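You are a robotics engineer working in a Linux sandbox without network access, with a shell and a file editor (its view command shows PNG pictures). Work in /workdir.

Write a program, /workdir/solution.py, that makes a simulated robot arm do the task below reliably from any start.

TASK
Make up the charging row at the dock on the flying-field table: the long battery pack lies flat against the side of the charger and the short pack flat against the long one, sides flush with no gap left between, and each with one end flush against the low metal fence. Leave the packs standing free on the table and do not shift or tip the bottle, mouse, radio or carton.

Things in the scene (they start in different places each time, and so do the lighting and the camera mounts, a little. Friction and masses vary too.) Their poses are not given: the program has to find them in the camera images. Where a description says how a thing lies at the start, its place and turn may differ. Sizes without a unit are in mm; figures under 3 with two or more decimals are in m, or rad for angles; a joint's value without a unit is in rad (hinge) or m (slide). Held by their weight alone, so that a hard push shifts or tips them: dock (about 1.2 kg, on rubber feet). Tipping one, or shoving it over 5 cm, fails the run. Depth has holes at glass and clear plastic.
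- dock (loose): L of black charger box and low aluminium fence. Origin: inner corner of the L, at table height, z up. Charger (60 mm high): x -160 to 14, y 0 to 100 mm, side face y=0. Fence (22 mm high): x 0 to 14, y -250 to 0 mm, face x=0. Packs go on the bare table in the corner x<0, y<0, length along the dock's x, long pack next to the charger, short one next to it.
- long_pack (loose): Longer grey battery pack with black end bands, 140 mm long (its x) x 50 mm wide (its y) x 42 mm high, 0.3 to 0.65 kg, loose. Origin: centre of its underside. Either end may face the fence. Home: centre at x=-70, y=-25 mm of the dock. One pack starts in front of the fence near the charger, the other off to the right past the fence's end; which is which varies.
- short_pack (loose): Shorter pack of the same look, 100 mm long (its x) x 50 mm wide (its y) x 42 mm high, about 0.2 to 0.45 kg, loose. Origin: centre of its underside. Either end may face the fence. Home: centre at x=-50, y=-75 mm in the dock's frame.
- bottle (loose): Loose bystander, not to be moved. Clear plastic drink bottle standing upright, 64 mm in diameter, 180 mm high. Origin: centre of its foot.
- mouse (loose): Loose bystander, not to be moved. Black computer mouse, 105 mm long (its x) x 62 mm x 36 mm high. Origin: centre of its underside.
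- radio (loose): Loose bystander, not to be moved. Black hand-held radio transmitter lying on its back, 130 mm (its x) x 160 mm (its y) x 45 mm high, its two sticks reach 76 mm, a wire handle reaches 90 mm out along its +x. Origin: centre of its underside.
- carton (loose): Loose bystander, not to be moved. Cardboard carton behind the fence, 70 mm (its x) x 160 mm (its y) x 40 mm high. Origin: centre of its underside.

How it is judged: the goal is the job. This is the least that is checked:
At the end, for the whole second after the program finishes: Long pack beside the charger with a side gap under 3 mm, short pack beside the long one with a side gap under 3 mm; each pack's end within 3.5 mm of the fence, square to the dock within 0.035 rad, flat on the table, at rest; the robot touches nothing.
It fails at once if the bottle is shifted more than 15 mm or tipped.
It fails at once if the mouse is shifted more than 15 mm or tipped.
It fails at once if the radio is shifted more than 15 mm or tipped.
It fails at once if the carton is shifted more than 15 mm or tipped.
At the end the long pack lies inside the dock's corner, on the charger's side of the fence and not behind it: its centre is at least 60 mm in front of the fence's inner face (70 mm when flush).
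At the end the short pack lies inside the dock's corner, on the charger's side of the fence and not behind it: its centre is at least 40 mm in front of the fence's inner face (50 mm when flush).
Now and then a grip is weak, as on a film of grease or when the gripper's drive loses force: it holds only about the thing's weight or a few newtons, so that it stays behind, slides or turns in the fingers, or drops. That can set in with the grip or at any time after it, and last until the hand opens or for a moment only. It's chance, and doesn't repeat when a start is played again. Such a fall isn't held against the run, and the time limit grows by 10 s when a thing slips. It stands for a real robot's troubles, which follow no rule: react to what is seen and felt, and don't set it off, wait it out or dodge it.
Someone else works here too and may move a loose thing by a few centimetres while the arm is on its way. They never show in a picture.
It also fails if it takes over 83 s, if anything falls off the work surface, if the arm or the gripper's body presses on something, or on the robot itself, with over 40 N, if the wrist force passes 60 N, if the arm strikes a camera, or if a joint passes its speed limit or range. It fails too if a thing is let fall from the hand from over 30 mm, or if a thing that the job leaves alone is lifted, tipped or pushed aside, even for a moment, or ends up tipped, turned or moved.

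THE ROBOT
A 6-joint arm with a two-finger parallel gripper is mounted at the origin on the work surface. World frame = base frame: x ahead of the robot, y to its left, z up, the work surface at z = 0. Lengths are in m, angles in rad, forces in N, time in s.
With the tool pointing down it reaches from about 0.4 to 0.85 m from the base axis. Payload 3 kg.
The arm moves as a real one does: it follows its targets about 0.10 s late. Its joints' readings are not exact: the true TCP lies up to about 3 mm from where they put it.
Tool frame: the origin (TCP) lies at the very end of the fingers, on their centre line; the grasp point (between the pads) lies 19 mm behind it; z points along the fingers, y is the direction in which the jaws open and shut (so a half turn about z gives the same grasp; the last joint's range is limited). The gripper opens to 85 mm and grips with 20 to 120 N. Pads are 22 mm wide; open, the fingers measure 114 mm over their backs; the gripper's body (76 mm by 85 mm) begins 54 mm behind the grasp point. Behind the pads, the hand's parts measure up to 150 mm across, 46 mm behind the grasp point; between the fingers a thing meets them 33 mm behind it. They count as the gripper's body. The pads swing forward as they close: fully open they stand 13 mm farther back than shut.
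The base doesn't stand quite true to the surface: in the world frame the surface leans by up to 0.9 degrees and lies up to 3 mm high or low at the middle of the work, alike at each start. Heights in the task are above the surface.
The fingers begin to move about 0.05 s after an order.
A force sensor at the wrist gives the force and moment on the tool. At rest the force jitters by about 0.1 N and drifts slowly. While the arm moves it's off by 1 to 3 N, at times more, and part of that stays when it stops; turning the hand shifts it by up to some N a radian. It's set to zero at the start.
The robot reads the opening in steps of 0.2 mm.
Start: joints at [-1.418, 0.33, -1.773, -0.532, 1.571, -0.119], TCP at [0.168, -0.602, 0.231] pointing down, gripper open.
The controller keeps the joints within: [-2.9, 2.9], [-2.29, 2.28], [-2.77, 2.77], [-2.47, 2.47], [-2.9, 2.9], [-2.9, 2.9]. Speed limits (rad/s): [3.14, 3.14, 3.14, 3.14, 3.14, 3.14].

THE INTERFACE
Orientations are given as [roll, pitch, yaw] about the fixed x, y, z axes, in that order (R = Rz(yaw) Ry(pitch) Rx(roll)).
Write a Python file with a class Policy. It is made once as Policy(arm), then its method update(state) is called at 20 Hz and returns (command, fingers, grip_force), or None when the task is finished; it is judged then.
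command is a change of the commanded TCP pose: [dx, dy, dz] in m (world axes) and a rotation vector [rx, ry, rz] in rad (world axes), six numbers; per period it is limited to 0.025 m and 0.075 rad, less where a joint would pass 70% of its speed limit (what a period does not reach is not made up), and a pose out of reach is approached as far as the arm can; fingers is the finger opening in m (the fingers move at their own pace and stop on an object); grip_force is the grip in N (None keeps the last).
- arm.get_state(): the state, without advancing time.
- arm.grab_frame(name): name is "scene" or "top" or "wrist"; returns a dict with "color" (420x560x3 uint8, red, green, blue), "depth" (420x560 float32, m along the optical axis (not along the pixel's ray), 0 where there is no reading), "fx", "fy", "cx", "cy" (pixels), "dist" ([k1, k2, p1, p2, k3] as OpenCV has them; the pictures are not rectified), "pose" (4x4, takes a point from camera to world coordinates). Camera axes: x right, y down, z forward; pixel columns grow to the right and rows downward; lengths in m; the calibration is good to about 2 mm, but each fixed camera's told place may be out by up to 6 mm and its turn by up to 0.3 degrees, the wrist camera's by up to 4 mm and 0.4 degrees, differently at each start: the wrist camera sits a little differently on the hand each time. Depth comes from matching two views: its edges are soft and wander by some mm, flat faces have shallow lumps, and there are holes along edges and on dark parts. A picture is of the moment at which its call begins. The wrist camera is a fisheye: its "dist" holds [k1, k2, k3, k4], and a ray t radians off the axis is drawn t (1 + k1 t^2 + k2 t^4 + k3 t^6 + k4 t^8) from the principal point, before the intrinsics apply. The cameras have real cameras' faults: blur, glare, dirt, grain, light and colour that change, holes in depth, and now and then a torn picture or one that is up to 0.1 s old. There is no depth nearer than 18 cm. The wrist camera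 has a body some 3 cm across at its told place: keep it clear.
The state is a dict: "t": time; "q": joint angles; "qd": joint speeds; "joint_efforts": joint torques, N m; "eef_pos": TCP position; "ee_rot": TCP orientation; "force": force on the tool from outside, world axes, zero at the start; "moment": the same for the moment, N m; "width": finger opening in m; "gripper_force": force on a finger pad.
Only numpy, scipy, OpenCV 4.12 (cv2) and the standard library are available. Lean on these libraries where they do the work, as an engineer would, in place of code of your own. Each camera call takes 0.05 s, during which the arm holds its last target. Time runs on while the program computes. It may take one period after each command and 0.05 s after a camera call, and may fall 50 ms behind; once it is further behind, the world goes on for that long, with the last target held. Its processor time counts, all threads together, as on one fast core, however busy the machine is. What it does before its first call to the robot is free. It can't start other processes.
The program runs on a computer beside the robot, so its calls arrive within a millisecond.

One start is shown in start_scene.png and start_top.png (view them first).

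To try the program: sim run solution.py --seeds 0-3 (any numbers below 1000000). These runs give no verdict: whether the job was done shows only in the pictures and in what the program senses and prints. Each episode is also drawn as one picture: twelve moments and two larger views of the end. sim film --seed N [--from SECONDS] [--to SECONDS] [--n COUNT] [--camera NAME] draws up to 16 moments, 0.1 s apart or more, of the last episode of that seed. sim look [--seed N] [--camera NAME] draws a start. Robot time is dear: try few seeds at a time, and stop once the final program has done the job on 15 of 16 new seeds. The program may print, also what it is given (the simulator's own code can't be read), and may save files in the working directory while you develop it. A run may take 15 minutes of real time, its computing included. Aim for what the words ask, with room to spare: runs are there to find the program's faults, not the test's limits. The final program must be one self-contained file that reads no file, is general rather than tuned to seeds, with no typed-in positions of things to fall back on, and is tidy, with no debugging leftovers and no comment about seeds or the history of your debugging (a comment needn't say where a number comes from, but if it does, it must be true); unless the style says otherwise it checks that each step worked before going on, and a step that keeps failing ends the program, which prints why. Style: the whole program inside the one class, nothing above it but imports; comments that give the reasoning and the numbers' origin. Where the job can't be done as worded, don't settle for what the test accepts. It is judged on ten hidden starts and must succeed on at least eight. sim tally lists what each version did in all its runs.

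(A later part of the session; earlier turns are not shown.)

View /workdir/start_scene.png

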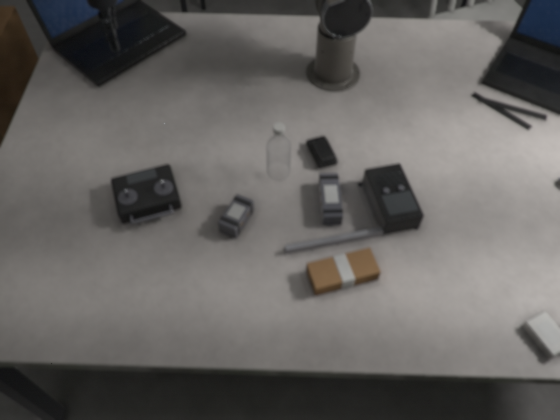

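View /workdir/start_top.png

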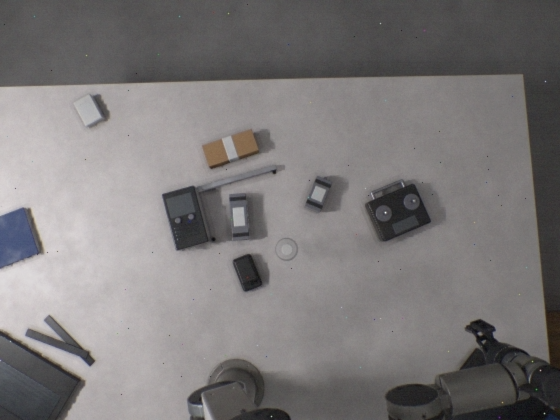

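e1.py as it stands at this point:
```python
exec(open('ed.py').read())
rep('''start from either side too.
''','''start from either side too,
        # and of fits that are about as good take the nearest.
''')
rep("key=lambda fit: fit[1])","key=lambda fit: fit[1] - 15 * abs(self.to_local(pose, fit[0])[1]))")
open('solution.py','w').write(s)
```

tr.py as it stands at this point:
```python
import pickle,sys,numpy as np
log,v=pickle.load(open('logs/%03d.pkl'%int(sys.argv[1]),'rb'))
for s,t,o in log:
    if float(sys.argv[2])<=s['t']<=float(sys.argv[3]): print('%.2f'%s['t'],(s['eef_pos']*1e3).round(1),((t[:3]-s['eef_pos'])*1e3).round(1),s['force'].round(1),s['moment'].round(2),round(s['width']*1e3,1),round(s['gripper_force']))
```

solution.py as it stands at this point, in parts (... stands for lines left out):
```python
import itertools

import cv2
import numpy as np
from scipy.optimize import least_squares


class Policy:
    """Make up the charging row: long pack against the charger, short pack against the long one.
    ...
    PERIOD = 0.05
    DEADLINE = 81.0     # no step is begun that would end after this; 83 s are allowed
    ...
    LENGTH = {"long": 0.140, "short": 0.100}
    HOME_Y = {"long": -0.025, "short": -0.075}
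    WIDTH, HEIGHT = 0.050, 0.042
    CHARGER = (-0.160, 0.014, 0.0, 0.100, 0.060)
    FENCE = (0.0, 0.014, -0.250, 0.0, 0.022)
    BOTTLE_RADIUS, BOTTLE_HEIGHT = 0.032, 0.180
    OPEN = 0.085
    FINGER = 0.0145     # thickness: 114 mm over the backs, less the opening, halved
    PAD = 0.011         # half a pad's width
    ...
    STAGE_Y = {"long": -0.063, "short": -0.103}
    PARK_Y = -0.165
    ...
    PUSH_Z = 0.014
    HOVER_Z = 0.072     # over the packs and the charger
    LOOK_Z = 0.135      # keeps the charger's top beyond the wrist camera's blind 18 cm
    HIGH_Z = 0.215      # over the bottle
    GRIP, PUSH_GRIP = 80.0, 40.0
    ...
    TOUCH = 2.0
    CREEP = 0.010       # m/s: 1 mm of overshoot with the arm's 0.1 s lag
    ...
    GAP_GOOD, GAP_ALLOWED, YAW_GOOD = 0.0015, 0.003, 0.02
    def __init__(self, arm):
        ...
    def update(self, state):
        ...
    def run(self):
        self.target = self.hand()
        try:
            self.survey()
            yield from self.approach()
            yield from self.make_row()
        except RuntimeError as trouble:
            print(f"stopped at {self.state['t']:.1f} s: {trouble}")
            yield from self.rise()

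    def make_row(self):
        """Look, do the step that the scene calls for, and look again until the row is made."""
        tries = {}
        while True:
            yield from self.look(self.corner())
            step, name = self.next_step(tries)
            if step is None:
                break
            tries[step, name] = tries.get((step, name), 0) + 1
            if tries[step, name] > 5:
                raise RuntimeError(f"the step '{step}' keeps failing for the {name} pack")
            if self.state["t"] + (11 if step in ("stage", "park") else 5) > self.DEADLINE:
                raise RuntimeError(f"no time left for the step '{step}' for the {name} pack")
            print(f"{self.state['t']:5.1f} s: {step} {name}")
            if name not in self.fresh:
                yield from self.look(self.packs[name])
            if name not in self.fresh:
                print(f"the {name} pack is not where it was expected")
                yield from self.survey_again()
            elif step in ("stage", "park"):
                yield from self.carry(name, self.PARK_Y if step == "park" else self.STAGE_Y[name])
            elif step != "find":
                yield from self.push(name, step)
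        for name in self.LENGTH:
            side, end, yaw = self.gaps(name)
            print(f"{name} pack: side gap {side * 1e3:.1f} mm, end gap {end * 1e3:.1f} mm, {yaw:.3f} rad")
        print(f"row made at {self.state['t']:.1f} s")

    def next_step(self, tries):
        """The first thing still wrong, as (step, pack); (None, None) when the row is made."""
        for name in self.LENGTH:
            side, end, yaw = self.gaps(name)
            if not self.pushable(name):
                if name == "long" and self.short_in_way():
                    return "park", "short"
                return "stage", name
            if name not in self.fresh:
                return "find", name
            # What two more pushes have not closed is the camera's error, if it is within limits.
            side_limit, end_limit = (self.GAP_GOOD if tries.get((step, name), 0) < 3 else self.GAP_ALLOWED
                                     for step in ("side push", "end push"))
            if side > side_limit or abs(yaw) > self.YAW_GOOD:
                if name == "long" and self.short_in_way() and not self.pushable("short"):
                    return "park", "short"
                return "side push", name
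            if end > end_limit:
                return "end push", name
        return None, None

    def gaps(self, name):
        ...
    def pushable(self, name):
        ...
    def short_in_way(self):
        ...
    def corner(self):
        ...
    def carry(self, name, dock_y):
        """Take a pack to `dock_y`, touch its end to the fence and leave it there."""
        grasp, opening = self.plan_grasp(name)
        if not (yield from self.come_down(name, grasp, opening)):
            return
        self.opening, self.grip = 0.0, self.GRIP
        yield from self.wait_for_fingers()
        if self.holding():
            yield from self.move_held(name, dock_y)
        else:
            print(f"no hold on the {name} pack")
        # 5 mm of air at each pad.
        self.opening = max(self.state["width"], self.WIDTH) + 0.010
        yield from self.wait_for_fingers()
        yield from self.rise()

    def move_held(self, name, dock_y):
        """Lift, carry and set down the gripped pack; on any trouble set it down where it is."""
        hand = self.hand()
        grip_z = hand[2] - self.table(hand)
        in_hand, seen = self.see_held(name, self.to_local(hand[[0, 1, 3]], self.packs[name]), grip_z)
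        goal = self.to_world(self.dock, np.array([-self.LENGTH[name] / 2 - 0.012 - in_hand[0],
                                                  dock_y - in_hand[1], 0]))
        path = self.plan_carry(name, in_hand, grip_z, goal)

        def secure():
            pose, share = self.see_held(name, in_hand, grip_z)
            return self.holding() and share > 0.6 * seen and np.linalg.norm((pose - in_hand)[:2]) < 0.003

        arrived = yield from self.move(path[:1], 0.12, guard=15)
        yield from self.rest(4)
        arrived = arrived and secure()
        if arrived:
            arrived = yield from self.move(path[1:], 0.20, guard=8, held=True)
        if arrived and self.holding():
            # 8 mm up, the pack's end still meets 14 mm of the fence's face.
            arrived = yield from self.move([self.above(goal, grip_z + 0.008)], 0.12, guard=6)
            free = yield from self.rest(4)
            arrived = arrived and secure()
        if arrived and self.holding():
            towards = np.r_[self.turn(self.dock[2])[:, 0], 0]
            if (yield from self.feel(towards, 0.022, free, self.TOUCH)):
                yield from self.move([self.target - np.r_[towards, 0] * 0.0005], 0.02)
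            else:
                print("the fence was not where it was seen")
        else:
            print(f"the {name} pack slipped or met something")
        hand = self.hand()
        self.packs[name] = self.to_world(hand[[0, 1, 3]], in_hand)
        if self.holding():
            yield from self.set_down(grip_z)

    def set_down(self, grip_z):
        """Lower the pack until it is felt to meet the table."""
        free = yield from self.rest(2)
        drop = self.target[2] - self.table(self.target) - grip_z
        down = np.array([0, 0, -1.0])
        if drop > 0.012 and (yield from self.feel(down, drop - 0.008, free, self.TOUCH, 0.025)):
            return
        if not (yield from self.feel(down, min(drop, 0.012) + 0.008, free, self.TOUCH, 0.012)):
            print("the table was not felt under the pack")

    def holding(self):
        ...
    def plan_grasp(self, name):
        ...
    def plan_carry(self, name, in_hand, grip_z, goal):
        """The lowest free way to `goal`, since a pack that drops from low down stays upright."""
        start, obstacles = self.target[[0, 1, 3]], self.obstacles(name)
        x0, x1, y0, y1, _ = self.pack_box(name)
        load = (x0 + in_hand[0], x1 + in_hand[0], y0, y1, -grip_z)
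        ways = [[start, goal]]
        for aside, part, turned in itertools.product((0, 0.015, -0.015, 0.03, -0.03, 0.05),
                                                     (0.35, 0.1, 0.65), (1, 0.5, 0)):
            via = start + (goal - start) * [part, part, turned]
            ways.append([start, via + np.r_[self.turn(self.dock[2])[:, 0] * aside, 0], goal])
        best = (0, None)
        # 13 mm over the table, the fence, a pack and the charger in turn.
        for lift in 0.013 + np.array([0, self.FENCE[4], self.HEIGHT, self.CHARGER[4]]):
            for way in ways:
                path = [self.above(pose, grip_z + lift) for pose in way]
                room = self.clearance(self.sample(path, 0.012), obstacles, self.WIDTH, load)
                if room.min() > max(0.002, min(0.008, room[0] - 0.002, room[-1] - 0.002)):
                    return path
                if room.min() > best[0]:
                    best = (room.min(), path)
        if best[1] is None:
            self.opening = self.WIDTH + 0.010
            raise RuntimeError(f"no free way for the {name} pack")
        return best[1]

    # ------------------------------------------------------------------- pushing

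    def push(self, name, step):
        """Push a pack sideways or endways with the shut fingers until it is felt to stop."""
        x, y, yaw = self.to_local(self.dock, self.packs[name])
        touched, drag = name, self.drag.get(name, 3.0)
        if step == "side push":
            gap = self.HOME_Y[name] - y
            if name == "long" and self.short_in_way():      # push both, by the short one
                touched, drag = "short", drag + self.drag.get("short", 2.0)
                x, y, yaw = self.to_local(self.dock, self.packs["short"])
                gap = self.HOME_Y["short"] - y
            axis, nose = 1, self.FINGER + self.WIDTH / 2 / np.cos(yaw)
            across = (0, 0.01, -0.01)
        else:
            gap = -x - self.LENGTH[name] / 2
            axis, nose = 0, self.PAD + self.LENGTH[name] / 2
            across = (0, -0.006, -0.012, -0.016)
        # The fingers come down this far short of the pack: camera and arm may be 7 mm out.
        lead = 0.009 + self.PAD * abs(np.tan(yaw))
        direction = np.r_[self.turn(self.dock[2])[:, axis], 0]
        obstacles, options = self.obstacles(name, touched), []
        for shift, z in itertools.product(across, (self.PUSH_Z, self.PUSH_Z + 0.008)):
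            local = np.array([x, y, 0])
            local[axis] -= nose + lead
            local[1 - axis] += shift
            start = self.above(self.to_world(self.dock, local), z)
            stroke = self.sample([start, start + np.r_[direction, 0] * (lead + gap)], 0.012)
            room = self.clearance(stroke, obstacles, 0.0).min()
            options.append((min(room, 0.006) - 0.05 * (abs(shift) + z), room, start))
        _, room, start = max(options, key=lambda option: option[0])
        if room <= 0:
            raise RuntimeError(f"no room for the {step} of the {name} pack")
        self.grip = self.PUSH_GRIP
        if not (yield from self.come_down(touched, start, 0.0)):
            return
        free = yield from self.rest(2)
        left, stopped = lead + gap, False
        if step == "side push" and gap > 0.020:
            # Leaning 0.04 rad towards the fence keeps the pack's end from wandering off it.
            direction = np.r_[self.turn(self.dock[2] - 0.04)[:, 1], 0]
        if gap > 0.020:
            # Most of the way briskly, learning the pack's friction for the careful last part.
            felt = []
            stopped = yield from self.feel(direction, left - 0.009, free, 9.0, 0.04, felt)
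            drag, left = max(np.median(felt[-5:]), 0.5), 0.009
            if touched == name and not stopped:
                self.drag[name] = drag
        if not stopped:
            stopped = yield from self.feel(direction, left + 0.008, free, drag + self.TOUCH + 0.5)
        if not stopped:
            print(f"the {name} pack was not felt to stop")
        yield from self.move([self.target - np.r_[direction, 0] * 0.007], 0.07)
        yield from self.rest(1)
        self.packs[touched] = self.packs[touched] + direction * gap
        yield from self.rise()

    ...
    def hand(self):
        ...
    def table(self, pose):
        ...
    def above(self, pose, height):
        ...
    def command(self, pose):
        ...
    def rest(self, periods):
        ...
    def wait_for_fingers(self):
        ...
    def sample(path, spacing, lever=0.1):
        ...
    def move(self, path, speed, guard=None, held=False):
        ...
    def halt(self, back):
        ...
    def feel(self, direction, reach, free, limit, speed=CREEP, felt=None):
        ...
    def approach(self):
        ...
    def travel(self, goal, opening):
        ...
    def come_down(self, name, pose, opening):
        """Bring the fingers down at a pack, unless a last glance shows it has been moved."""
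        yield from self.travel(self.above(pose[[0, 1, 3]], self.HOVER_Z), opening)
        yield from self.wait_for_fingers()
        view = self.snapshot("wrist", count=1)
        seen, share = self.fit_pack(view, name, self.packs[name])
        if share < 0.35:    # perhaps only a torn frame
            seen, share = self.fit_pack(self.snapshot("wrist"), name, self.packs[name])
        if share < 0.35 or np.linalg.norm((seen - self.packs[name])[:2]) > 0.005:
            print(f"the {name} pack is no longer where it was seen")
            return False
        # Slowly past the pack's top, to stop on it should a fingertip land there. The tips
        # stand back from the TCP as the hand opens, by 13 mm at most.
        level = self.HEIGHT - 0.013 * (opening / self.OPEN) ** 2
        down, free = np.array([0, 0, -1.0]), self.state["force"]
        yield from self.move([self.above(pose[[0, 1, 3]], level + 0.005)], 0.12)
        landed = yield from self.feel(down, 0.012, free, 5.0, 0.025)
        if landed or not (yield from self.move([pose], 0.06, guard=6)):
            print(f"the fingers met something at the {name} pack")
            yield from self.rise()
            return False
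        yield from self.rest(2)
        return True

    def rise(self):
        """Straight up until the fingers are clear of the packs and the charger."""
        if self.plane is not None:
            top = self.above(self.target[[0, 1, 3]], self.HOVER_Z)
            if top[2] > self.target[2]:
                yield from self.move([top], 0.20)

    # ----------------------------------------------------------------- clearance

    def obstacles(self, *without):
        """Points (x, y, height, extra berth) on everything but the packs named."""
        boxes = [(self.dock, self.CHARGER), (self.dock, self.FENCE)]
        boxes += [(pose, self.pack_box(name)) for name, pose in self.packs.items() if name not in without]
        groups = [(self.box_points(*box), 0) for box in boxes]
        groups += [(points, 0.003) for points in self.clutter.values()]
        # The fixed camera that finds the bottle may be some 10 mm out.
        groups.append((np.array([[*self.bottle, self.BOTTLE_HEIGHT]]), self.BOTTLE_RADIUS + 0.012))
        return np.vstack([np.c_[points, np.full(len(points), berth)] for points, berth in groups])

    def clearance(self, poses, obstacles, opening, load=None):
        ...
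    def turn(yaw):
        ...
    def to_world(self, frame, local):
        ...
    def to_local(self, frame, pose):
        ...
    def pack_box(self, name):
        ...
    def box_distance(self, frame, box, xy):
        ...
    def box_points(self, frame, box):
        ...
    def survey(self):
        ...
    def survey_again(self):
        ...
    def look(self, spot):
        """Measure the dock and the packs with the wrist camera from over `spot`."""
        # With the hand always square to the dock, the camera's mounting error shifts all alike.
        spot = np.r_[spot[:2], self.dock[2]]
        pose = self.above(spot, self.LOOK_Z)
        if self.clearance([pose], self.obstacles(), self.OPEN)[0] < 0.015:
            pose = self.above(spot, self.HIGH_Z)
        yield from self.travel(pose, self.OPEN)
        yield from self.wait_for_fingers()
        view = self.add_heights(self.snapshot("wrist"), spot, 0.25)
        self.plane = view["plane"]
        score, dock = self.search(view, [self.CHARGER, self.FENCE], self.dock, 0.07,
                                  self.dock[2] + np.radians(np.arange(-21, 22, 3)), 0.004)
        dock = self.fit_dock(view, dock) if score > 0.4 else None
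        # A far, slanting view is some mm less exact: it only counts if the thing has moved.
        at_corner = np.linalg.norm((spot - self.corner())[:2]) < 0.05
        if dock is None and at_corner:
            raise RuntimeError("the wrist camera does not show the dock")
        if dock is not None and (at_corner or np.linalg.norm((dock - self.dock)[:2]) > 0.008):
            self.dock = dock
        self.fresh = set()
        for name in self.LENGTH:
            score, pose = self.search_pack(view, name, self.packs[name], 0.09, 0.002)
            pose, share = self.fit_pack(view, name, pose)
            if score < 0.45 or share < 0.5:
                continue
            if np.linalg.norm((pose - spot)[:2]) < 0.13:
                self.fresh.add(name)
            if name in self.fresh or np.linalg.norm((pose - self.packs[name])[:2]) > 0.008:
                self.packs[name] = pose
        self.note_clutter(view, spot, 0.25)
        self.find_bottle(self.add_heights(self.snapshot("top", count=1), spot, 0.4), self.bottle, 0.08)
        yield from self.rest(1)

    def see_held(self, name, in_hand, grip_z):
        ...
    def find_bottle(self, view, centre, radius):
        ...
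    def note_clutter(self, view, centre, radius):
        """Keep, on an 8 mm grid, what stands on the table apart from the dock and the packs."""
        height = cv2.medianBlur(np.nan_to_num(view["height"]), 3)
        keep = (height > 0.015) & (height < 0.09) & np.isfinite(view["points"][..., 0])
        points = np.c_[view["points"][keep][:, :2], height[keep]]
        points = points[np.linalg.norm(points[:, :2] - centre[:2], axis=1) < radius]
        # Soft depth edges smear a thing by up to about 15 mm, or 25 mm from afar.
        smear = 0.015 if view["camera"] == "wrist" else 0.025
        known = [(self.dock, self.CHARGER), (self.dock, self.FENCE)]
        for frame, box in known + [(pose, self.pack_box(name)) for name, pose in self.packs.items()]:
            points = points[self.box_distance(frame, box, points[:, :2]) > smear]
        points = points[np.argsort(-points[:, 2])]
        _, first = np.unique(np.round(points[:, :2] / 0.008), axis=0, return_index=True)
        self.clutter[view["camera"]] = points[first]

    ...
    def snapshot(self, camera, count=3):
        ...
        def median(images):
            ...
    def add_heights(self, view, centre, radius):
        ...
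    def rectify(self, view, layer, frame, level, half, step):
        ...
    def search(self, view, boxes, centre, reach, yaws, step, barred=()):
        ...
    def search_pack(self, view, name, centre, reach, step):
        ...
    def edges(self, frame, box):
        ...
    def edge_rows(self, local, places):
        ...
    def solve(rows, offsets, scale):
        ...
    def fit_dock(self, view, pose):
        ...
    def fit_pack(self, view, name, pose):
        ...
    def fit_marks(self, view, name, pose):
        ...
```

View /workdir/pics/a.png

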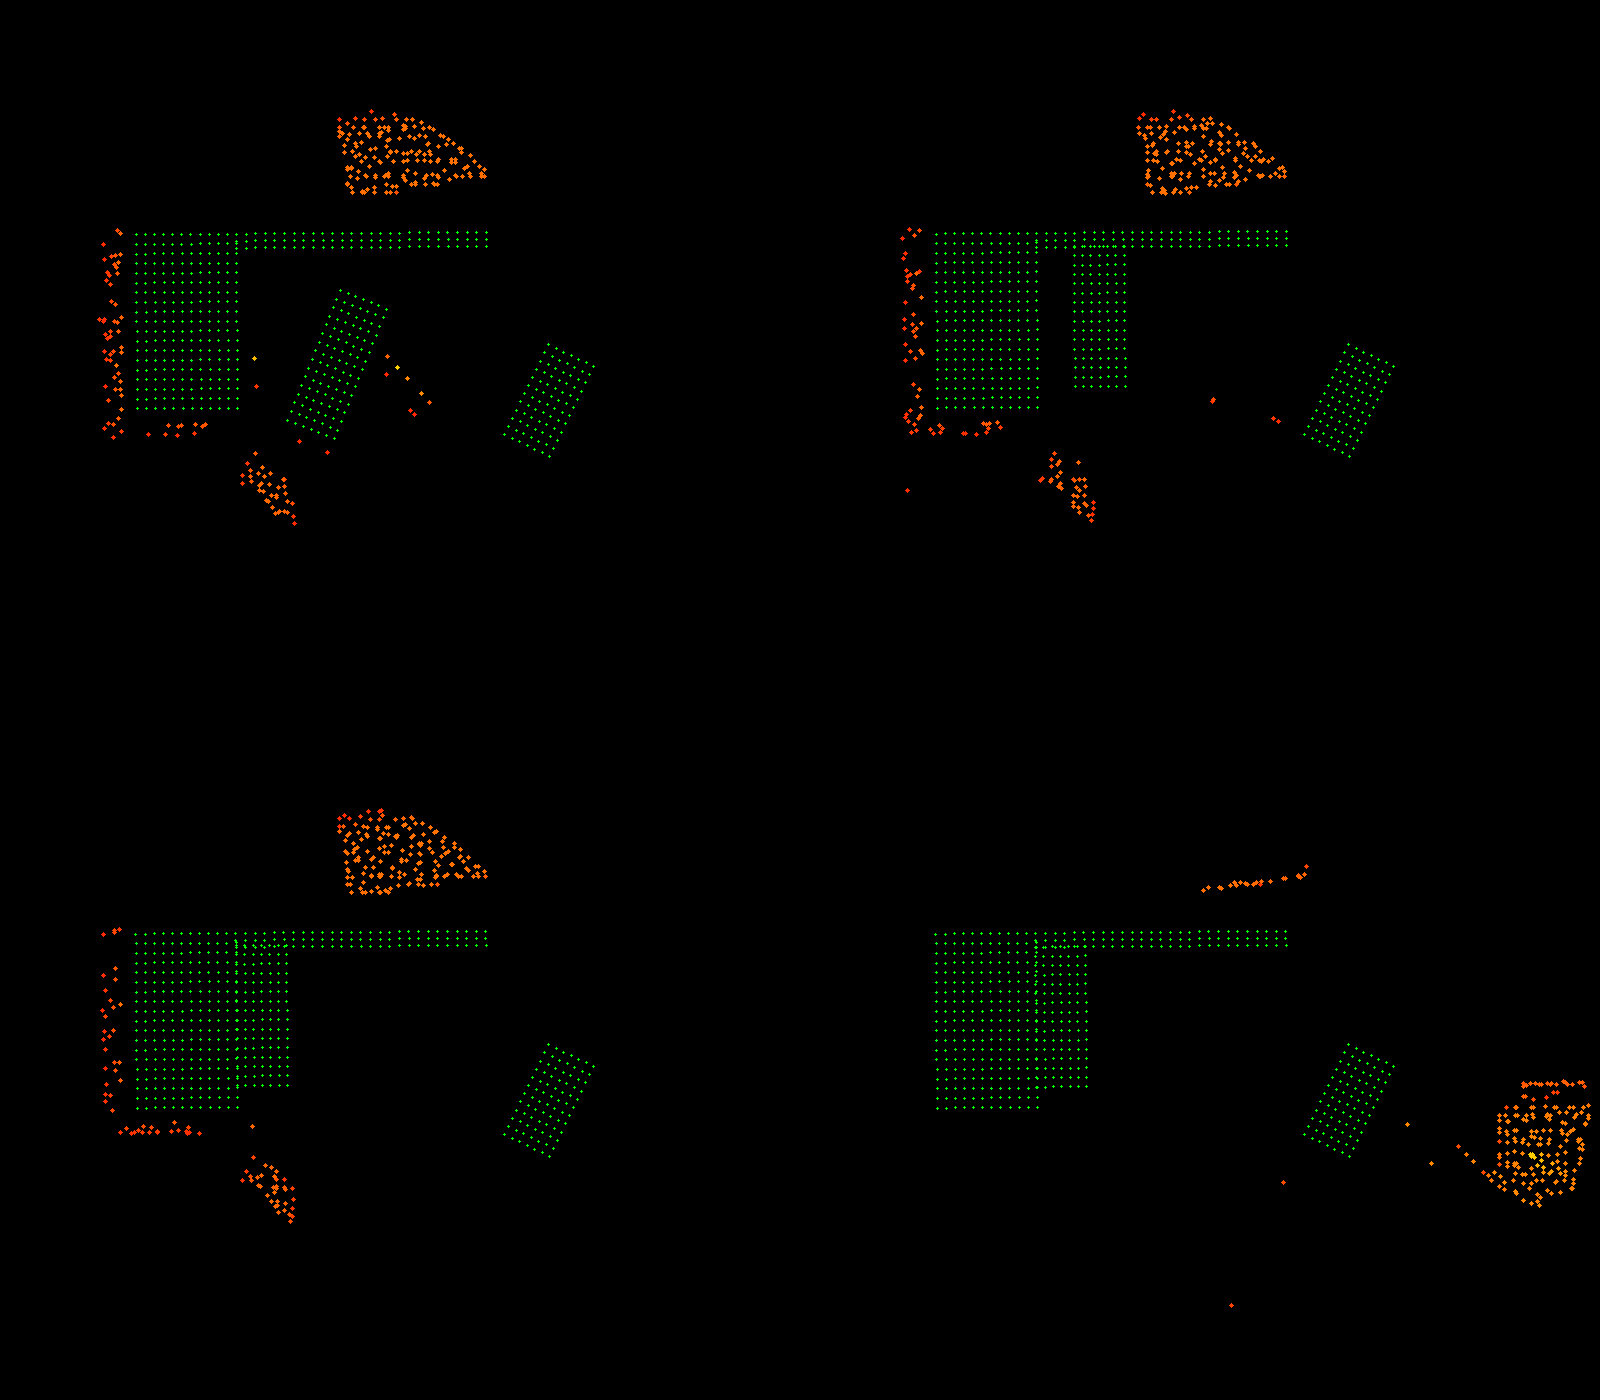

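```bash
cd /workdir; cat > e1.py <<'E'
exec(open('ed.py').read())
rep('''        keep = (height > 0.015) & (height < 0.09) & np.isfinite(view["points"][..., 0])
''','''        # Only level patches count: soft depth edges, the fingers' too, leave points in mid-air.
        square = np.ones((3, 3), np.uint8)
        level = (cv2.morphologyEx(height, cv2.MORPH_GRADIENT, square) < 0.010) & (height > 0.015) & (height < 0.09)
        keep = (cv2.morphologyEx(np.uint8(level), cv2.MORPH_OPEN, square) > 0) & np.isfinite(view["points"][..., 0])
''')
rep('''        # Soft depth edges smear a thing by up to about 15 mm, or 25 mm from afar.
        smear = 0.015 if view["camera"] == "wrist" else 0.025
''','')
rep("> smear]","> 0.018]")
rep("        groups += [(points, 0.003) for","        # The level patches kept of the other things stop some mm short of their rims.\n        groups += [(points, 0.007) for")
rep("(dock - self.dock)[:2]) > 0.008","(dock - self.dock)[:2]) > 0.012")
rep("self.packs[name])[:2]) > 0.008","self.packs[name])[:2]) > 0.012")
rep("left + 0.008, free","left + 0.014, free")
between('''        self.target = self.hand()
        try:''','''    def next_step''','''        self.target = self.hand()
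        try:
            self.survey()
            yield from self.approach()
            yield from self.make_row()
        except RuntimeError as trouble:
            print(f"stopped at {self.state['t']:.1f} s: {trouble}")

    def make_row(self):
        """Look, do the step that the scene calls for, and look again until the row is made."""
        tries = Counter()
        while True:
            step = "look at the corner"
            try:
                yield from self.look(self.corner())
                action, name = self.next_step(tries)
                if action is None:
                    break
                step = f"{action} {name}"
                if self.state["t"] + (12 if action in ("stage", "park") else 6) > self.DEADLINE:
                    raise TimeoutError(f"no time left for '{step}'")
                print(f"{self.state['t']:5.1f} s: {step}")
                yield from self.do(action, name)
            except RuntimeError as trouble:
                print(f"{self.state['t']:5.1f} s: {trouble}")
                yield from self.rise()
            tries[step] += 1
            if tries[step] > 5:
                raise RuntimeError(f"'{step}' keeps failing")
        for name in self.LENGTH:
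            side, end, yaw = self.gaps(name)
            print(f"{name} pack: side gap {side * 1e3:.1f} mm, end gap {end * 1e3:.1f} mm, turn {yaw:.3f} rad")
        print(f"row made at {self.state['t']:.1f} s")

    def do(self, action, name):
        """Carry out a step, after a look from over the pack if it was not seen from near by."""
        if name not in self.fresh:
            yield from self.look(self.packs[name])
        if name not in self.fresh:
            print(f"the {name} pack is not where it was expected")
            yield from self.survey_again()
        elif action in ("stage", "park"):
            yield from self.carry(name, self.PARK_Y if action == "park" else self.STAGE_Y[name])
        elif action != "find":
            yield from self.push(name, action)

''')
rep("except RuntimeError as trouble:\n            print(f\"stopped","except (RuntimeError, TimeoutError) as trouble:\n            print(f\"stopped")
rep("import itertools\n","import itertools\nfrom collections import Counter\n")
rep('''tries.get((step, name), 0) < 3 else self.GAP_ALLOWED
                                     for step in''','''tries[f"{action} {name}"] < 3 else self.GAP_ALLOWED
                                     for action in''')
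between('''        if not (yield from self.come_down(name, grasp''','''    def move_held''','''        yield from self.come_down(name, grasp, opening)
        self.opening, self.grip = 0.0, self.GRIP
        yield from self.wait_for_fingers()
        trouble = None
        try:
            yield from self.move_held(name, dock_y)
        except RuntimeError as error:
            trouble = error
        # Whatever happened, the pack is put down before the hand opens.
        if self.holding():
            yield from self.set_down(grasp[2] - self.table(grasp))
        self.opening = max(self.state["width"], self.WIDTH) + 0.010     # 5 mm of air at each pad
        yield from self.wait_for_fingers()
        if trouble:
            raise trouble
        yield from self.rise()

''')
between('''        """Lift, carry and set down''','''    def set_down''','''        """Lift the gripped pack, carry it to `dock_y` and feel for the fence with its end."""
        if not self.holding():
            raise RuntimeError(f"no hold on the {name} pack")
        hand = self.hand()
        grip_z = hand[2] - self.table(hand)
        in_hand, seen = self.see_held(name, self.to_local(hand[[0, 1, 3]], self.packs[name]), grip_z)
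        if seen < 0.3:
            raise RuntimeError(f"the {name} pack is not seen between the fingers")
        goal = self.to_world(self.dock, np.array([-self.LENGTH[name] / 2 - 0.012 - in_hand[0],
                                                  dock_y - in_hand[1], 0]))
        path = self.plan_carry(name, in_hand, grip_z, goal)

        def leg(waypoints, speed, guard, check):
            arrived = yield from self.move(waypoints, speed, guard, held=True)
            self.packs[name] = self.to_world(self.hand()[[0, 1, 3]], in_hand)
            if not self.holding():
                raise RuntimeError(f"the {name} pack fell from the hand")
            if not arrived:
                raise RuntimeError(f"the {name} pack met something")
            if check:
                yield from self.rest(4)
                pose, share = self.see_held(name, in_hand, grip_z)
                if share < 0.6 * seen or np.linalg.norm((pose - in_hand)[:2]) > 0.003:
                    raise RuntimeError(f"the {name} pack slipped in the fingers")

        yield from leg(path[:1], 0.12, 15, check=True)      # the force guard allows for its weight
        yield from leg(path[1:], 0.20, 8, check=False)
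        # 8 mm up, the pack's end still meets 14 mm of the fence's face.
        yield from leg([self.above(goal, grip_z + 0.008)], 0.12, 6, check=True)
        free = yield from self.rest(2)
        towards = np.r_[self.turn(self.dock[2])[:, 0], 0]
        if not (yield from self.feel(towards, 0.022, free, self.TOUCH)):
            raise RuntimeError("the fence was not felt where it was seen")
        yield from self.move([self.target - np.r_[towards, 0] * 0.0005], 0.02)

''')
rep('''            self.opening = self.WIDTH + 0.010
''','')
rep('''        if not (yield from self.come_down(touched, start, 0.0)):
            return
''','''        yield from self.come_down(touched, start, 0.0)
''')
rep('''            print(f"the {name} pack is no longer where it was seen")
            return False
''','''            raise RuntimeError(f"the {name} pack is no longer where it was seen")
''')
between('''            print(f"the fingers met''','''    # ----------------------------------------------------------------- clearance''','''            raise RuntimeError(f"the fingers met something at the {name} pack")
        yield from self.rest(2)

    def rise(self):
        """Straight up until the fingers are clear of the packs and the charger."""
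        top = self.above(self.target[[0, 1, 3]], self.HOVER_Z)
        if top[2] > self.target[2]:
            yield from self.move([top], 0.20)

''')
s=s.replace('def push(self, name, step)','def push(self, name, action)').replace('if step == "side push"','if action == "side push"').replace('room for the {step}','room for the {action}')
open('solution.py','w').write(s)
E
python3 e1.py; python3 mkdev.py; sim run dev.py --seeds 6-13 > r1.txt; grep -vE "^ +(fit|feel)" r1.txt | cut -c1-150
```

```text
seed 6: ran (50.26 s, 0.96 s of it while the program computed)
  peaks (forces smoothed over 0.04 s; joint_speed as a share of its limit): {'wrist_N': 11.59, 'joint_speed': 0.35}
  printed:
       look 4.0 dock 614.3 217.6 49.4 | long* -100.8 -91.8 -153.9 | short? -117.3 -366.5 613.8 | bottle 396.5 20.1
      4.0 s: stage long
          carry lift 14 vias 0 inhand [ 0.5 -2.7  5.9] width 0.048608 cpu 0.00
       look 12.7 dock 615.2 217.6 49.2 | long* -70.7 -60.8 5.0 | short? -118.2 -366.4 614.0 | bottle 396.5 20.0
     12.7 s: side push long
       look 19.1 dock 615.1 218.4 49.3 | long* -71.1 -25.9 -2.8 | short? -118.2 -367.3 613.9 | bottle 396.5 20.2
     19.1 s: stage short
       look 20.9 dock 615.1 218.4 49.3 | long? -71.1 -25.9 -2.8 | short* -115.9 -364.7 561.6 | bottle 396.5 19.7
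          carry lift 13 vias 0 inhand [ 0.  -2.6  1. ] width 0.048608 cpu 0.00
       look 31.2 dock 615.5 219.0 51.4 | long* -71.6 -26.0 3.8 | short* -50.6 -101.1 -3.5 | bottle 396.5 20.0
     31.2 s: end push long
       look 37.0 dock 616.7 218.9 52.2 | long* -70.6 -26.1 5.4 | short* -51.4 -101.3 -4.3 | bottle 395.9 19.3
     37.0 s: side push short
       look 43.3 dock 616.2 219.6 53.6 | long* -70.6 -26.0 -3.3 | short* -51.6 -76.3 1.4 | bottle 396.4 20.1
     43.3 s: end push short
       look 49.0 dock 617.3 219.0 52.6 | long* -70.8 -25.9 5.4 | short* -50.4 -76.1 4.1 | bottle 396.5 20.1
    long pack: side gap 1.3 mm, end gap 1.0 mm, turn 0.005 rad
    short pack: side gap 0.4 mm, end gap 0.5 mm, turn 0.004 rad
    row made at 49.0 s
    log 409304
seed 7: ran (48.73 s, 1.27 s of it while the program computed)
  peaks (forces smoothed over 0.04 s; joint_speed as a share of its limit): {'wrist_N': 13.28, 'joint_speed': 0.33}
  printed:
       look 3.8 dock 566.3 160.9 -10.8 | long? -107.4 -345.9 255.2 | short* -111.6 -83.3 -351.7 | bottle 323.6 -35.8
      3.8 s: park short
          carry lift 14 vias 0 inhand [ 1.1 -0.   3.8] width 0.04802 cpu 0.00
       look 12.8 dock 566.6 160.9 -9.8 | long? -108.2 -345.8 254.1 | short* -49.7 -162.7 7.3 | bottle 323.8 -35.6
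     12.8 s: stage long
       look 14.6 dock 566.6 160.9 -9.8 | long* -106.3 -344.1 289.9 | short? -49.7 -162.7 7.3 | bottle 324.0 -35.4
          carry lift 56 vias 0 inhand [0.2 0.  6.4] width 0.048608 cpu 0.10
     18.1 s: the long pack fell from the hand
       look 20.4 dock 566.8 160.9 -10.1 | long? -104.4 -345.0 297.3 | short* -49.7 -162.8 6.2 | bottle 323.8 -36.2
     20.4 s: stage long
       look 22.1 dock 566.8 160.9 -10.1 | long* -105.7 -344.5 296.6 | short? -49.7 -162.8 6.2 | bottle 324.1 -35.2
          carry lift 56 vias 0 inhand [0.4 0.  7.1] width 0.048608 cpu 0.10
       look 33.1 dock 566.6 160.7 -9.8 | long* -69.8 -61.7 2.8 | short* -49.8 -162.7 7.5 | bottle 323.7 -35.5
     33.1 s: side push long
       look 39.5 dock 566.8 161.2 -9.2 | long* -69.8 -24.5 2.3 | short* -50.0 -163.1 3.2 | bottle 323.8 -35.2
     39.5 s: side push short
       look 47.4 dock 566.7 162.1 -8.7 | long* -69.8 -24.7 2.7 | short* -49.6 -74.2 4.1 | bottle 323.9 -35.1
    long pack: side gap -0.2 mm, end gap -0.1 mm, turn 0.003 rad
    short pack: side gap -0.4 mm, end gap -0.3 mm, turn 0.004 rad
    row made at 47.4 s
    log 408655
seed 8: ran (43.77 s, 0.97 s of it while the program computed)
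  peaks (forces smoothed over 0.04 s; joint_speed as a share of its limit): {'wrist_N': 14.56, 'joint_speed': 0.33}
  printed:
       look 3.9 dock 590.4 193.6 211.7 | long* -102.9 -99.1 -116.0 | short? -151.8 -350.6 -386.3 | bottle 393.4 -42.9
      3.9 s: stage long
          carry lift 14 vias 0 inhand [0.1 0.1 2.5] width 0.048608 cpu 0.00
       look 12.7 dock 591.4 193.2 211.4 | long* -70.6 -61.7 -5.5 | short? -152.5 -350.0 -385.9 | bottle 392.7 -42.8
     12.7 s: side push long
       look 19.0 dock 591.0 194.9 210.6 | long* -70.4 -25.9 1.3 | short? -152.3 -351.9 -385.1 | bottle 392.6 -42.7
     19.0 s: stage short
       look 20.8 dock 591.0 194.9 210.6 | long? -70.4 -25.9 1.3 | short* -151.7 -345.6 -390.9 | bottle 392.5 -42.4
          carry lift 14 vias 0 inhand [-0.7  0.2 -7.1] width 0.048608 cpu 0.00
       look 30.7 dock 590.9 195.4 213.3 | long* -70.6 -26.1 -0.1 | short* -50.3 -102.3 -2.4 | bottle 393.5 -43.3
     30.7 s: side push short
       look 36.7 dock 591.1 196.3 212.6 | long* -70.7 -26.2 0.7 | short* -51.9 -76.4 0.0 | bottle 392.5 -42.6
     36.7 s: end push short
       look 42.5 dock 592.3 195.4 212.7 | long* -71.2 -26.0 -5.6 | short* -50.4 -76.2 0.9 | bottle 392.8 -42.8
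    long pack: side gap 1.4 mm, end gap 1.4 mm, turn -0.006 rad
    short pack: side gap 0.4 mm, end gap 0.4 mm, turn 0.001 rad
    row made at 42.5 s
    log 408917
seed 9: ran (38.99 s, 0.84 s of it while the program computed)
  peaks (forces smoothed over 0.04 s; joint_speed as a share of its limit): {'wrist_N': 11.06, 'joint_speed': 0.37}
  printed:
       look 3.9 dock 646.9 186.0 207.7 | long* -104.9 -82.3 379.0 | short? -151.9 -342.9 -801.1 | bottle 465.3 -32.4
      3.9 s: stage long
          carry lift 14 vias 0 inhand [ 0.9 -2.8  3.7] width 0.048215999999999995 cpu 0.00
       look 12.8 dock 647.5 185.9 209.9 | long* -70.0 -61.9 2.5 | short? -153.2 -342.3 -803.3 | bottle 465.1 -32.4
     12.8 s: side push long
       look 19.4 dock 647.3 186.8 210.1 | long* -70.3 -24.8 -1.4 | short? -153.3 -343.2 -803.5 | bottle 465.3 -32.6
     19.4 s: stage short
       look 21.2 dock 647.3 186.8 210.1 | long? -70.3 -24.8 -1.4 | short* -157.1 -345.6 -695.7 | bottle 465.2 -32.5
          carry lift 13 vias 0 inhand [-2.  -2.8  2.7] width 0.048608 cpu 0.00
       look 31.2 dock 647.6 187.4 213.0 | long* -70.7 -25.1 0.8 | short* -50.0 -101.8 3.3 | bottle 465.1 -32.3
     31.2 s: side push short
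       look 37.7 dock 647.6 188.1 213.7 | long* -70.8 -25.0 3.6 | short* -50.8 -74.9 -0.4 | bottle 465.0 -32.4
    long pack: side gap 0.2 mm, end gap 0.9 mm, turn 0.004 rad
    short pack: side gap 0.2 mm, end gap 0.8 mm, turn -0.000 rad
    row made at 37.7 s
    log 409248
seed 10: ran (40.18 s, 0.92 s of it while the program computed)
  peaks (forces smoothed over 0.04 s; joint_speed as a share of its limit): {'wrist_N': 12.85, 'joint_speed': 0.33}
  printed:
       look 3.4 dock 569.7 24.6 -41.1 | long? -131.9 -316.8 285.4 | short* -108.2 -105.3 -255.5 | bottle 335.2 -153.1
      3.4 s: park short
          carry lift 14 vias 0 inhand [0.  1.3 5.3] width 0.048804 cpu 0.00
       look 12.4 dock 570.3 24.6 -39.3 | long? -133.1 -316.6 283.6 | short* -50.1 -162.0 7.5 | bottle 335.0 -152.9
     12.4 s: stage long
       look 14.0 dock 570.3 24.6 -39.3 | long* -131.1 -317.2 305.5 | short? -50.1 -162.0 7.5 | bottle 335.0 -152.9
          carry lift 56 vias 1 inhand [-0.6  1.5  6.1] width 0.048608 cpu 0.10
       look 24.9 dock 570.7 24.1 -38.7 | long* -70.3 -61.0 7.7 | short* -50.7 -162.0 3.4 | bottle 335.0 -152.9
     24.9 s: side push long
       look 31.1 dock 570.7 24.8 -38.9 | long* -71.2 -24.7 -2.4 | short* -50.6 -162.4 3.0 | bottle 334.9 -153.0
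     31.1 s: side push short
       look 38.9 dock 570.8 25.8 -36.9 | long* -71.3 -24.7 -3.9 | short* -50.1 -74.4 1.6 | bottle 335.0 -152.9
    long pack: side gap 0.0 mm, end gap 1.4 mm, turn -0.004 rad
    short pack: side gap -0.1 mm, end gap 0.1 mm, turn 0.002 rad
    row made at 38.9 s
    log 818984
seed 11: ran (38.08 s, 0.82 s of it while the program computed)
  peaks (forces smoothed over 0.04 s; joint_speed as a share of its limit): {'wrist_N': 12.75, 'joint_speed': 0.28}
  printed:
       look 3.8 dock 707.7 75.6 -90.4 | long* -115.8 -82.7 -334.7 | short? -100.4 -335.0 55.5 | bottle 443.4 -110.1
      3.8 s: stage long
          carry lift 14 vias 0 inhand [-0.6 -2.4  5.3] width 0.048412 cpu 0.00
       look 12.5 dock 708.5 74.9 -88.9 | long* -70.8 -61.9 3.6 | short? -101.8 -334.3 54.0 | bottle 443.2 -110.1
     12.5 s: side push long
       look 19.1 dock 708.5 76.6 -88.4 | long* -70.4 -26.0 3.4 | short? -101.9 -335.9 53.4 | bottle 443.2 -110.2
     19.1 s: stage short
       look 20.8 dock 708.5 76.6 -88.4 | long? -70.4 -26.0 3.4 | short* -98.3 -337.7 26.8 | bottle 443.2 -110.1
          carry lift 14 vias 0 inhand [-0.6 -2.3 -3.1] width 0.048804 cpu 0.00
       look 30.4 dock 708.8 76.7 -87.3 | long* -70.7 -26.2 -2.4 | short* -50.3 -102.3 -0.6 | bottle 443.2 -110.1
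     30.4 s: side push short
       look 36.8 dock 708.9 77.2 -87.2 | long* -70.7 -26.1 2.6 | short* -50.6 -76.4 -7.2 | bottle 443.2 -110.1
    long pack: side gap 1.3 mm, end gap 0.7 mm, turn 0.003 rad
    short pack: side gap 0.9 mm, end gap 0.8 mm, turn -0.007 rad
    row made at 36.8 s
    log 866418
seed 12: ran (40.92 s, 0.92 s of it while the program computed)
  peaks (forces smoothed over 0.04 s; joint_speed as a share of its limit): {'wrist_N': 13.0, 'joint_speed': 0.3}
  printed:
       look 3.9 dock 689.1 126.5 -34.6 | long? -98.8 -324.0 -349.4 | short* -111.9 -103.8 70.2 | bottle 438.5 -62.3
      3.9 s: park short
          carry lift 14 vias 0 inhand [-0.5 -1.1 -4.1] width 0.048608 cpu 0.00
       look 12.8 dock 689.7 126.9 -31.1 | long? -100.5 -324.1 -352.9 | short* -50.1 -163.6 -6.0 | bottle 438.5 -62.4
     12.8 s: stage long
       look 14.5 dock 689.7 126.9 -31.1 | long* -100.4 -323.8 -348.3 | short? -50.1 -163.6 -6.0 | bottle 438.4 -61.5
          carry lift 55 vias 0 inhand [-0.1 -1.   4.8] width 0.048608 cpu 0.09
       look 25.4 dock 690.4 126.9 -30.4 | long* -70.8 -61.0 3.1 | short* -50.9 -163.6 -5.0 | bottle 438.4 -62.4
     25.4 s: side push long
       look 31.7 dock 690.6 127.7 -30.9 | long* -70.8 -25.9 0.5 | short* -51.0 -164.4 -6.8 | bottle 438.5 -62.4
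     31.7 s: side push short
       look 39.6 dock 690.4 128.4 -28.6 | long* -70.8 -25.9 -1.4 | short* -49.9 -76.0 1.5 | bottle 438.4 -62.2
    long pack: side gap 1.0 mm, end gap 0.8 mm, turn -0.001 rad
    short pack: side gap 0.2 mm, end gap -0.1 mm, turn 0.001 rad
    row made at 39.6 s
    log 899636
seed 13: ran (41.88 s, 0.92 s of it while the program computed)
  peaks (forces smoothed over 0.04 s; joint_speed as a share of its limit): {'wrist_N': 16.55, 'joint_speed': 0.36}
  printed:
       look 4.0 dock 543.5 240.8 -1.1 | long? -95.7 -314.6 -382.9 | short* -116.4 -81.5 502.6 | bottle 311.2 56.9
      4.0 s: park short
          carry lift 14 vias 0 inhand [ 1.7 -3.3 13.1] width 0.04802 cpu 0.00
       look 13.1 dock 543.9 241.5 2.6 | long? -97.3 -315.0 -386.6 | short* -49.9 -163.8 2.3 | bottle 311.4 57.2
     13.1 s: stage long
       look 14.8 dock 543.9 241.5 2.6 | long* -98.4 -316.3 -447.1 | short? -49.9 -163.8 2.3 | bottle 311.0 57.4
          carry lift 56 vias 0 inhand [-1.7 -3.1  3.3] width 0.048608 cpu 0.10
       look 25.6 dock 544.1 241.2 2.8 | long* -70.3 -61.9 4.0 | short* -50.3 -163.7 6.0 | bottle 311.6 57.0
     25.6 s: side push long
       look 32.3 dock 544.2 241.6 3.1 | long* -70.1 -25.1 -0.5 | short* -50.3 -164.2 0.3 | bottle 312.0 56.6
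     32.3 s: side push short
       look 40.6 dock 544.0 242.3 3.9 | long* -70.0 -25.2 4.7 | short* -50.0 -74.9 3.1 | bottle 312.1 57.2
    long pack: side gap 0.6 mm, end gap 0.1 mm, turn 0.005 rad
    short pack: side gap -0.2 mm, end gap 0.1 mm, turn 0.003 rad
    row made at 40.6 s
    log 988477
seed 6 drawn, picture: /workdir/pics/film_25_6.png
seed 7 drawn, picture: /workdir/pics/film_25_7.png
seed 8 drawn, picture: /workdir/pics/film_25_8.png
seed 9 drawn, picture: /workdir/pics/film_25_9.png
seed 10 drawn, picture: /workdir/pics/film_25_10.png
seed 11 drawn, picture: /workdir/pics/film_25_11.png
seed 12 drawn, picture: /workdir/pics/film_25_12.png
seed 13 drawn, picture: /workdir/pics/film_25_13.png
8 run
```

```bash
cd /workdir; python3 tr.py 408655 16.4 18.5; grep -A14 "12.8 s: stage long" r1.txt | head -16| cut -c1-150; sim film --seed 7 --from 16.8 --to 18.6 --n 12 --camera wrist
```

```text
16.43 [ 456.6 -182.    29.9] [ 0.4 -0.2 -2.6] [-0.3 -0.2  0.2] [0.   0.01 0.01] 78.0 0
16.48 [ 456.5 -182.    28.5] [ 0.5 -0.2 -3.8] [-0.5 -0.1  0.4] [0.02 0.02 0.  ] 78.0 0
16.52 [ 456.3 -181.9   26.5] [ 0.7 -0.3 -4.3] [-0.2  0.2  0.4] [0.01 0.02 0.01] 78.0 0
16.57 [ 456.  -181.7   24.1] [ 1.  -0.5 -3.5] [-0.6  0.2  0.1] [0.01 0.02 0.01] 78.0 0
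16.62 [ 455.6 -181.5   21.7] [ 1.4 -0.7 -2. ] [-0.7  0.2 -0.5] [0.01 0.02 0.02] 78.0 0
16.68 [ 455.4 -181.3   20.1] [ 1.6 -0.9 -0.4] [-0.2  0.4 -0.3] [0.02 0.01 0.02] 78.0 0
16.73 [ 455.2 -181.2   19.3] [ 1.8 -1.   0.4] [-0.5  0.3 -0.3] [0.01 0.02 0.01] 78.0 0
16.77 [ 455.2 -181.2   19.1] [ 1.8 -1.   0.6] [-0.6  0.1 -0.3] [0.   0.01 0.  ] 78.0 0
16.82 [ 455.2 -181.2   19.1] [ 1.8 -1.   0.6] [-0.5  0.1 -0.3] [0.01 0.02 0.01] 72.3 0
16.88 [ 455.3 -181.3   19.1] [ 1.7 -0.9  0.6] [-1.2  0.4 -1. ] [0.03 0.06 0.01] 65.3 0
16.93 [ 455.8 -181.6   19.5] [ 1.1 -0.6  0.2] [-0.8  0.1 -0.1] [-0.01  0.01  0.01] 58.0 0
16.98 [ 456.3 -181.9   19.8] [ 0.7 -0.3 -0.1] [ 0.2 -2.7  2.1] [-0.34 -0.06 -0.01] 50.6 1
17.02 [ 457.  -182.1   20.3] [-0.  -0.1 -0.6] [-0.2 -0.9  0.4] [-0.09  0.02  0.01] 48.6 83
17.07 [ 457.  -182.    20.3] [-0.  -0.1 -0.6] [-0.9 -0.5  1. ] [-0.    0.16 -0.  ] 48.6 83
17.36 [ 457.  -182.1   20.3] [-0.  -0.1  0.8] [-0.4 -0.4 -1.1] [ 0.02 -0.03  0.  ] 48.6 83
17.41 [ 457.  -182.1   20.3] [ 0.  -0.1  3.6] [-0.6 -0.3 -4.5] [-0.03 -0.01  0.  ] 48.8 68
17.46 [ 456.7 -181.9   20.8] [ 0.2 -0.3  7.3] [-0.8 -0.3 -5.8] [-0.01  0.02  0.01] 48.8 62
17.51 [ 456.7 -181.9   23.3] [ 0.3 -0.3 10.3] [-1.1  0.5 -5.8] [0.05 0.06 0.  ] 48.8 57
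17.56 [ 457.2 -182.2   28. ] [-0.2 -0.  11.1] [-0.8  0.7 -4.3] [0.03 0.03 0.  ] 48.8 49
17.61 [ 457.8 -182.5   33.7] [-0.9  0.3 11. ] [-0.8  0.3 -2.7] [0.06 0.06 0.02] 48.8 39
17.66 [ 458.3 -182.8   39.5] [-1.3  0.6 10.8] [-0.6  0.1 -2.9] [0.08 0.04 0.02] 48.4 32
17.71 [ 458.6 -183.    45.3] [-1.6  0.8 10.5] [-0.5 -0.3 -0.5] [0.02 0.03 0.01] 42.3 0
17.76 [ 458.7 -183.    50.5] [ 0.3 -0.2 -8.2] [-0.2  0.2  4.3] [-0.02 -0.01  0.02] 34.5 0
17.81 [ 458.2 -182.8   48.6] [ 0.8 -0.4 -6.2] [-0.8  0.6 -0.8] [0.04 0.05 0.02] 26.5 0
17.86 [ 458.2 -182.8   45.1] [ 0.8 -0.4 -2.7] [-1.1  0.2 -1.4] [0.02 0.03 0.01] 32.3 0
17.91 [ 458.6 -183.    43.9] [ 0.4 -0.2 -1.5] [-0.7  0.7 -0.1] [0.02 0.02 0.01] 39.8 0
17.96 [ 458.8 -183.2   43.6] [ 0.2 -0.  -1.2] [-0.6  0.4  0.1] [0.02 0.01 0.01] 47.2 0
18.01 [ 459.  -183.2   43.4] [ 0.1  0.  -1.1] [-0.8  0.3  0.3] [0.01 0.01 0.02] 54.7 0
18.06 [ 459.1 -183.3   43.4] [-0.   0.1 -1. ] [-0.8  0.4  0.2] [0.   0.01 0.  ] 59.8 0
18.11 [ 459.1 -183.3   43.3] [-0.1  0.1 -0.9] [-0.9  0.2  0.2] [0.01 0.02 0.01] 60.0 0
18.16 [ 459.1 -183.3   43.3] [-0.1  0.1  0.6] [-1.1  0.3  0.1] [0.01 0.03 0.01] 60.0 0
18.21 [ 459.1 -183.3   43.3] [-0.1  0.2  3.5] [-0.9  0.2  0.3] [0.01 0.02 0.01] 60.0 0
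18.26 [ 459.4 -183.5   44.4] [-0.4  0.3  6.8] [-0.3  0.3 -0.4] [0.01 0.01 0.02] 60.0 0
18.31 [ 459.2 -183.4   47.1] [-0.2  0.2 10. ] [-0.7 -0.3 -0.9] [0.01 0.02 0.  ] 60.0 0
18.36 [ 458.9 -183.2   51.4] [ 0.1  0.  11.6] [-1.3  0.5 -0.6] [0.01 0.02 0.02] 60.0 0
18.41 [ 458.8 -183.1   56.8] [ 0.3 -0.1 12.1] [-1.1  0.9 -0.3] [0.04 0.07 0.01] 60.0 0
18.46 [ 459.  -183.3   62.7] [-0.   0.1 10.6] [-1.1  0.3  0.1] [0.   0.04 0.01] 60.0 0
     12.8 s: stage long
       look 14.6 dock 566.6 160.9 -9.8 | long* -106.3 -344.1 289.9 | short? -49.7 -162.7 7.3 | bottle 324.0 -35.4
          fit long 0.87 [-0.2 -0.2  2.7]
          fit long 0.81 [0.3 0.2 6.4]
          carry lift 56 vias 0 inhand [0.2 0.  6.4] width 0.048608 cpu 0.10
     18.1 s: the long pack fell from the hand
       look 20.4 dock 566.8 160.9 -10.1 | long? -104.4 -345.0 297.3 | short* -49.7 -162.8 6.2 | bottle 323.8 -36.2
     20.4 s: stage long
       look 22.1 dock 566.8 160.9 -10.1 | long* -105.7 -344.5 296.6 | short? -49.7 -162.8 6.2 | bottle 324.1 -35.2
          fit long 0.94 [-0.  -0.4 -2.4]
          fit long 0.81 [0.4 0.1 7.1]
          carry lift 56 vias 0 inhand [0.4 0.  7.1] width 0.048608 cpu 0.10
          fit long 0.78 [-0.  -0.1  6.7]
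          fit long 0.83 [0.  0.4 7.3]
          feel [ 1. -0.  0.] True 12.8 of 22.0 lim 2.0 -0.1 -0.1 -0.2 0.1 0.3 0.3 0.1 0.2 0.2 0.4 0.3 2.4
--
picture: /workdir/pics/part_0_7.png
```

View /workdir/pics/part_0_7.png

```bash
cd /workdir; cat > t5.py <<'E'
import pickle,glob,numpy as np,sys,os
for f in sorted(glob.glob('logs/*.pkl'),key=os.path.getmtime):
    log,vs=pickle.load(open(f,'rb'));a,b=vs[0][1],vs[1][1]
    g=[s['gripper_force'] for s,t,o in log if o==0 and abs(s['width']-.0486)<.001]
    print(f,((b['dock']-a['dock'])*1e3).round(),[((b['packs'][n]-a['packs'][n])*1e3).round() for n in a['packs']],np.sort(g)[:8].round())
E
python3 t5.py
```

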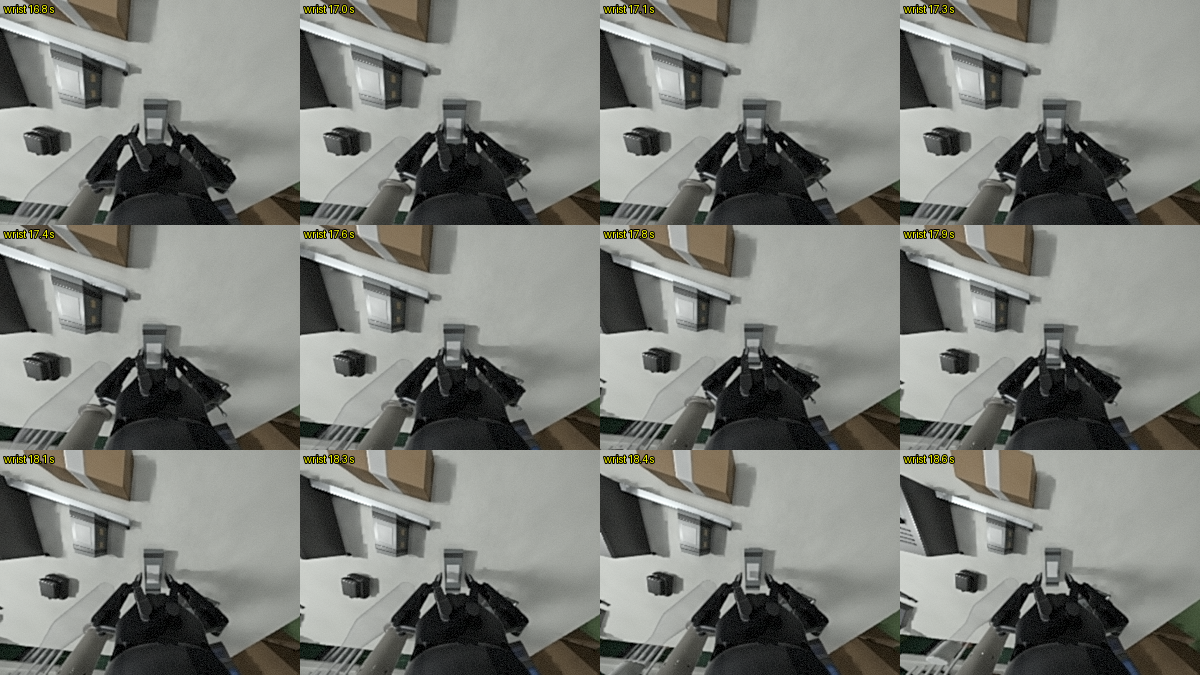

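```text
logs/000.pkl [1. 1. 8.] [array([  1.,   3., -17.]), array([0., 0., 0.])] [83. 83. 83. 83. 83. 83. 83. 83.]
logs/001.pkl [-10.   1.  17.] [array([-3., -3., 79.]), array([ -8.,   2., -18.])] [83. 83. 83. 83. 83. 83. 83. 83.]
logs/002.pkl [-11.   2.  14.] [array([0., 0., 0.]), array([-10.,   0.,  35.])] [83. 83. 83. 83. 83. 83. 83. 83.]
logs/003.pkl [ 0.  1. 12.] [array([  1.,   2., -17.]), array([0., 0., 0.])] [83. 83. 83. 83. 83. 83. 83. 83.]
logs/409248.pkl [-9. -2. 20.] [array([-8., -3., -7.]), array([0., 0., 0.])] [23. 34. 83. 83. 83. 83. 83. 83.]
logs/408917.pkl [-9.  6. 30.] [array([-5.,  4., -9.]), array([0., 0., 0.])] [83. 83. 83. 83. 83. 83. 83. 83.]
logs/409304.pkl [-2.  4. 12.] [array([-1.,  3.,  0.]), array([0., 0., 0.])] [83. 83. 83. 83. 83. 83. 83. 83.]
logs/408655.pkl [-2.  3.  9.] [array([0., 0., 0.]), array([-1.,  7., 21.])] [32. 39. 49. 57. 62. 68. 73. 73.]
logs/818984.pkl [-5. 11. 38.] [array([0., 0., 0.]), array([ 0.,  6., 18.])] [83. 83. 83. 83. 83. 83. 83. 83.]
logs/866418.pkl [ 2.  4. 23.] [array([ 3.,  1., 29.]), array([0., 0., 0.])] [84. 84. 84. 84. 84. 84. 84. 84.]
logs/899636.pkl [-2.  2. 16.] [array([0., 0., 0.]), array([ -2.,   1., -69.])] [84. 84. 84. 84. 84. 84. 84. 84.]
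logs/988477.pkl [-5.  0. 15.] [array([0., 0., 0.]), array([-4., -3., 48.])] [83. 83. 83. 83. 83. 83. 83. 83.]
```

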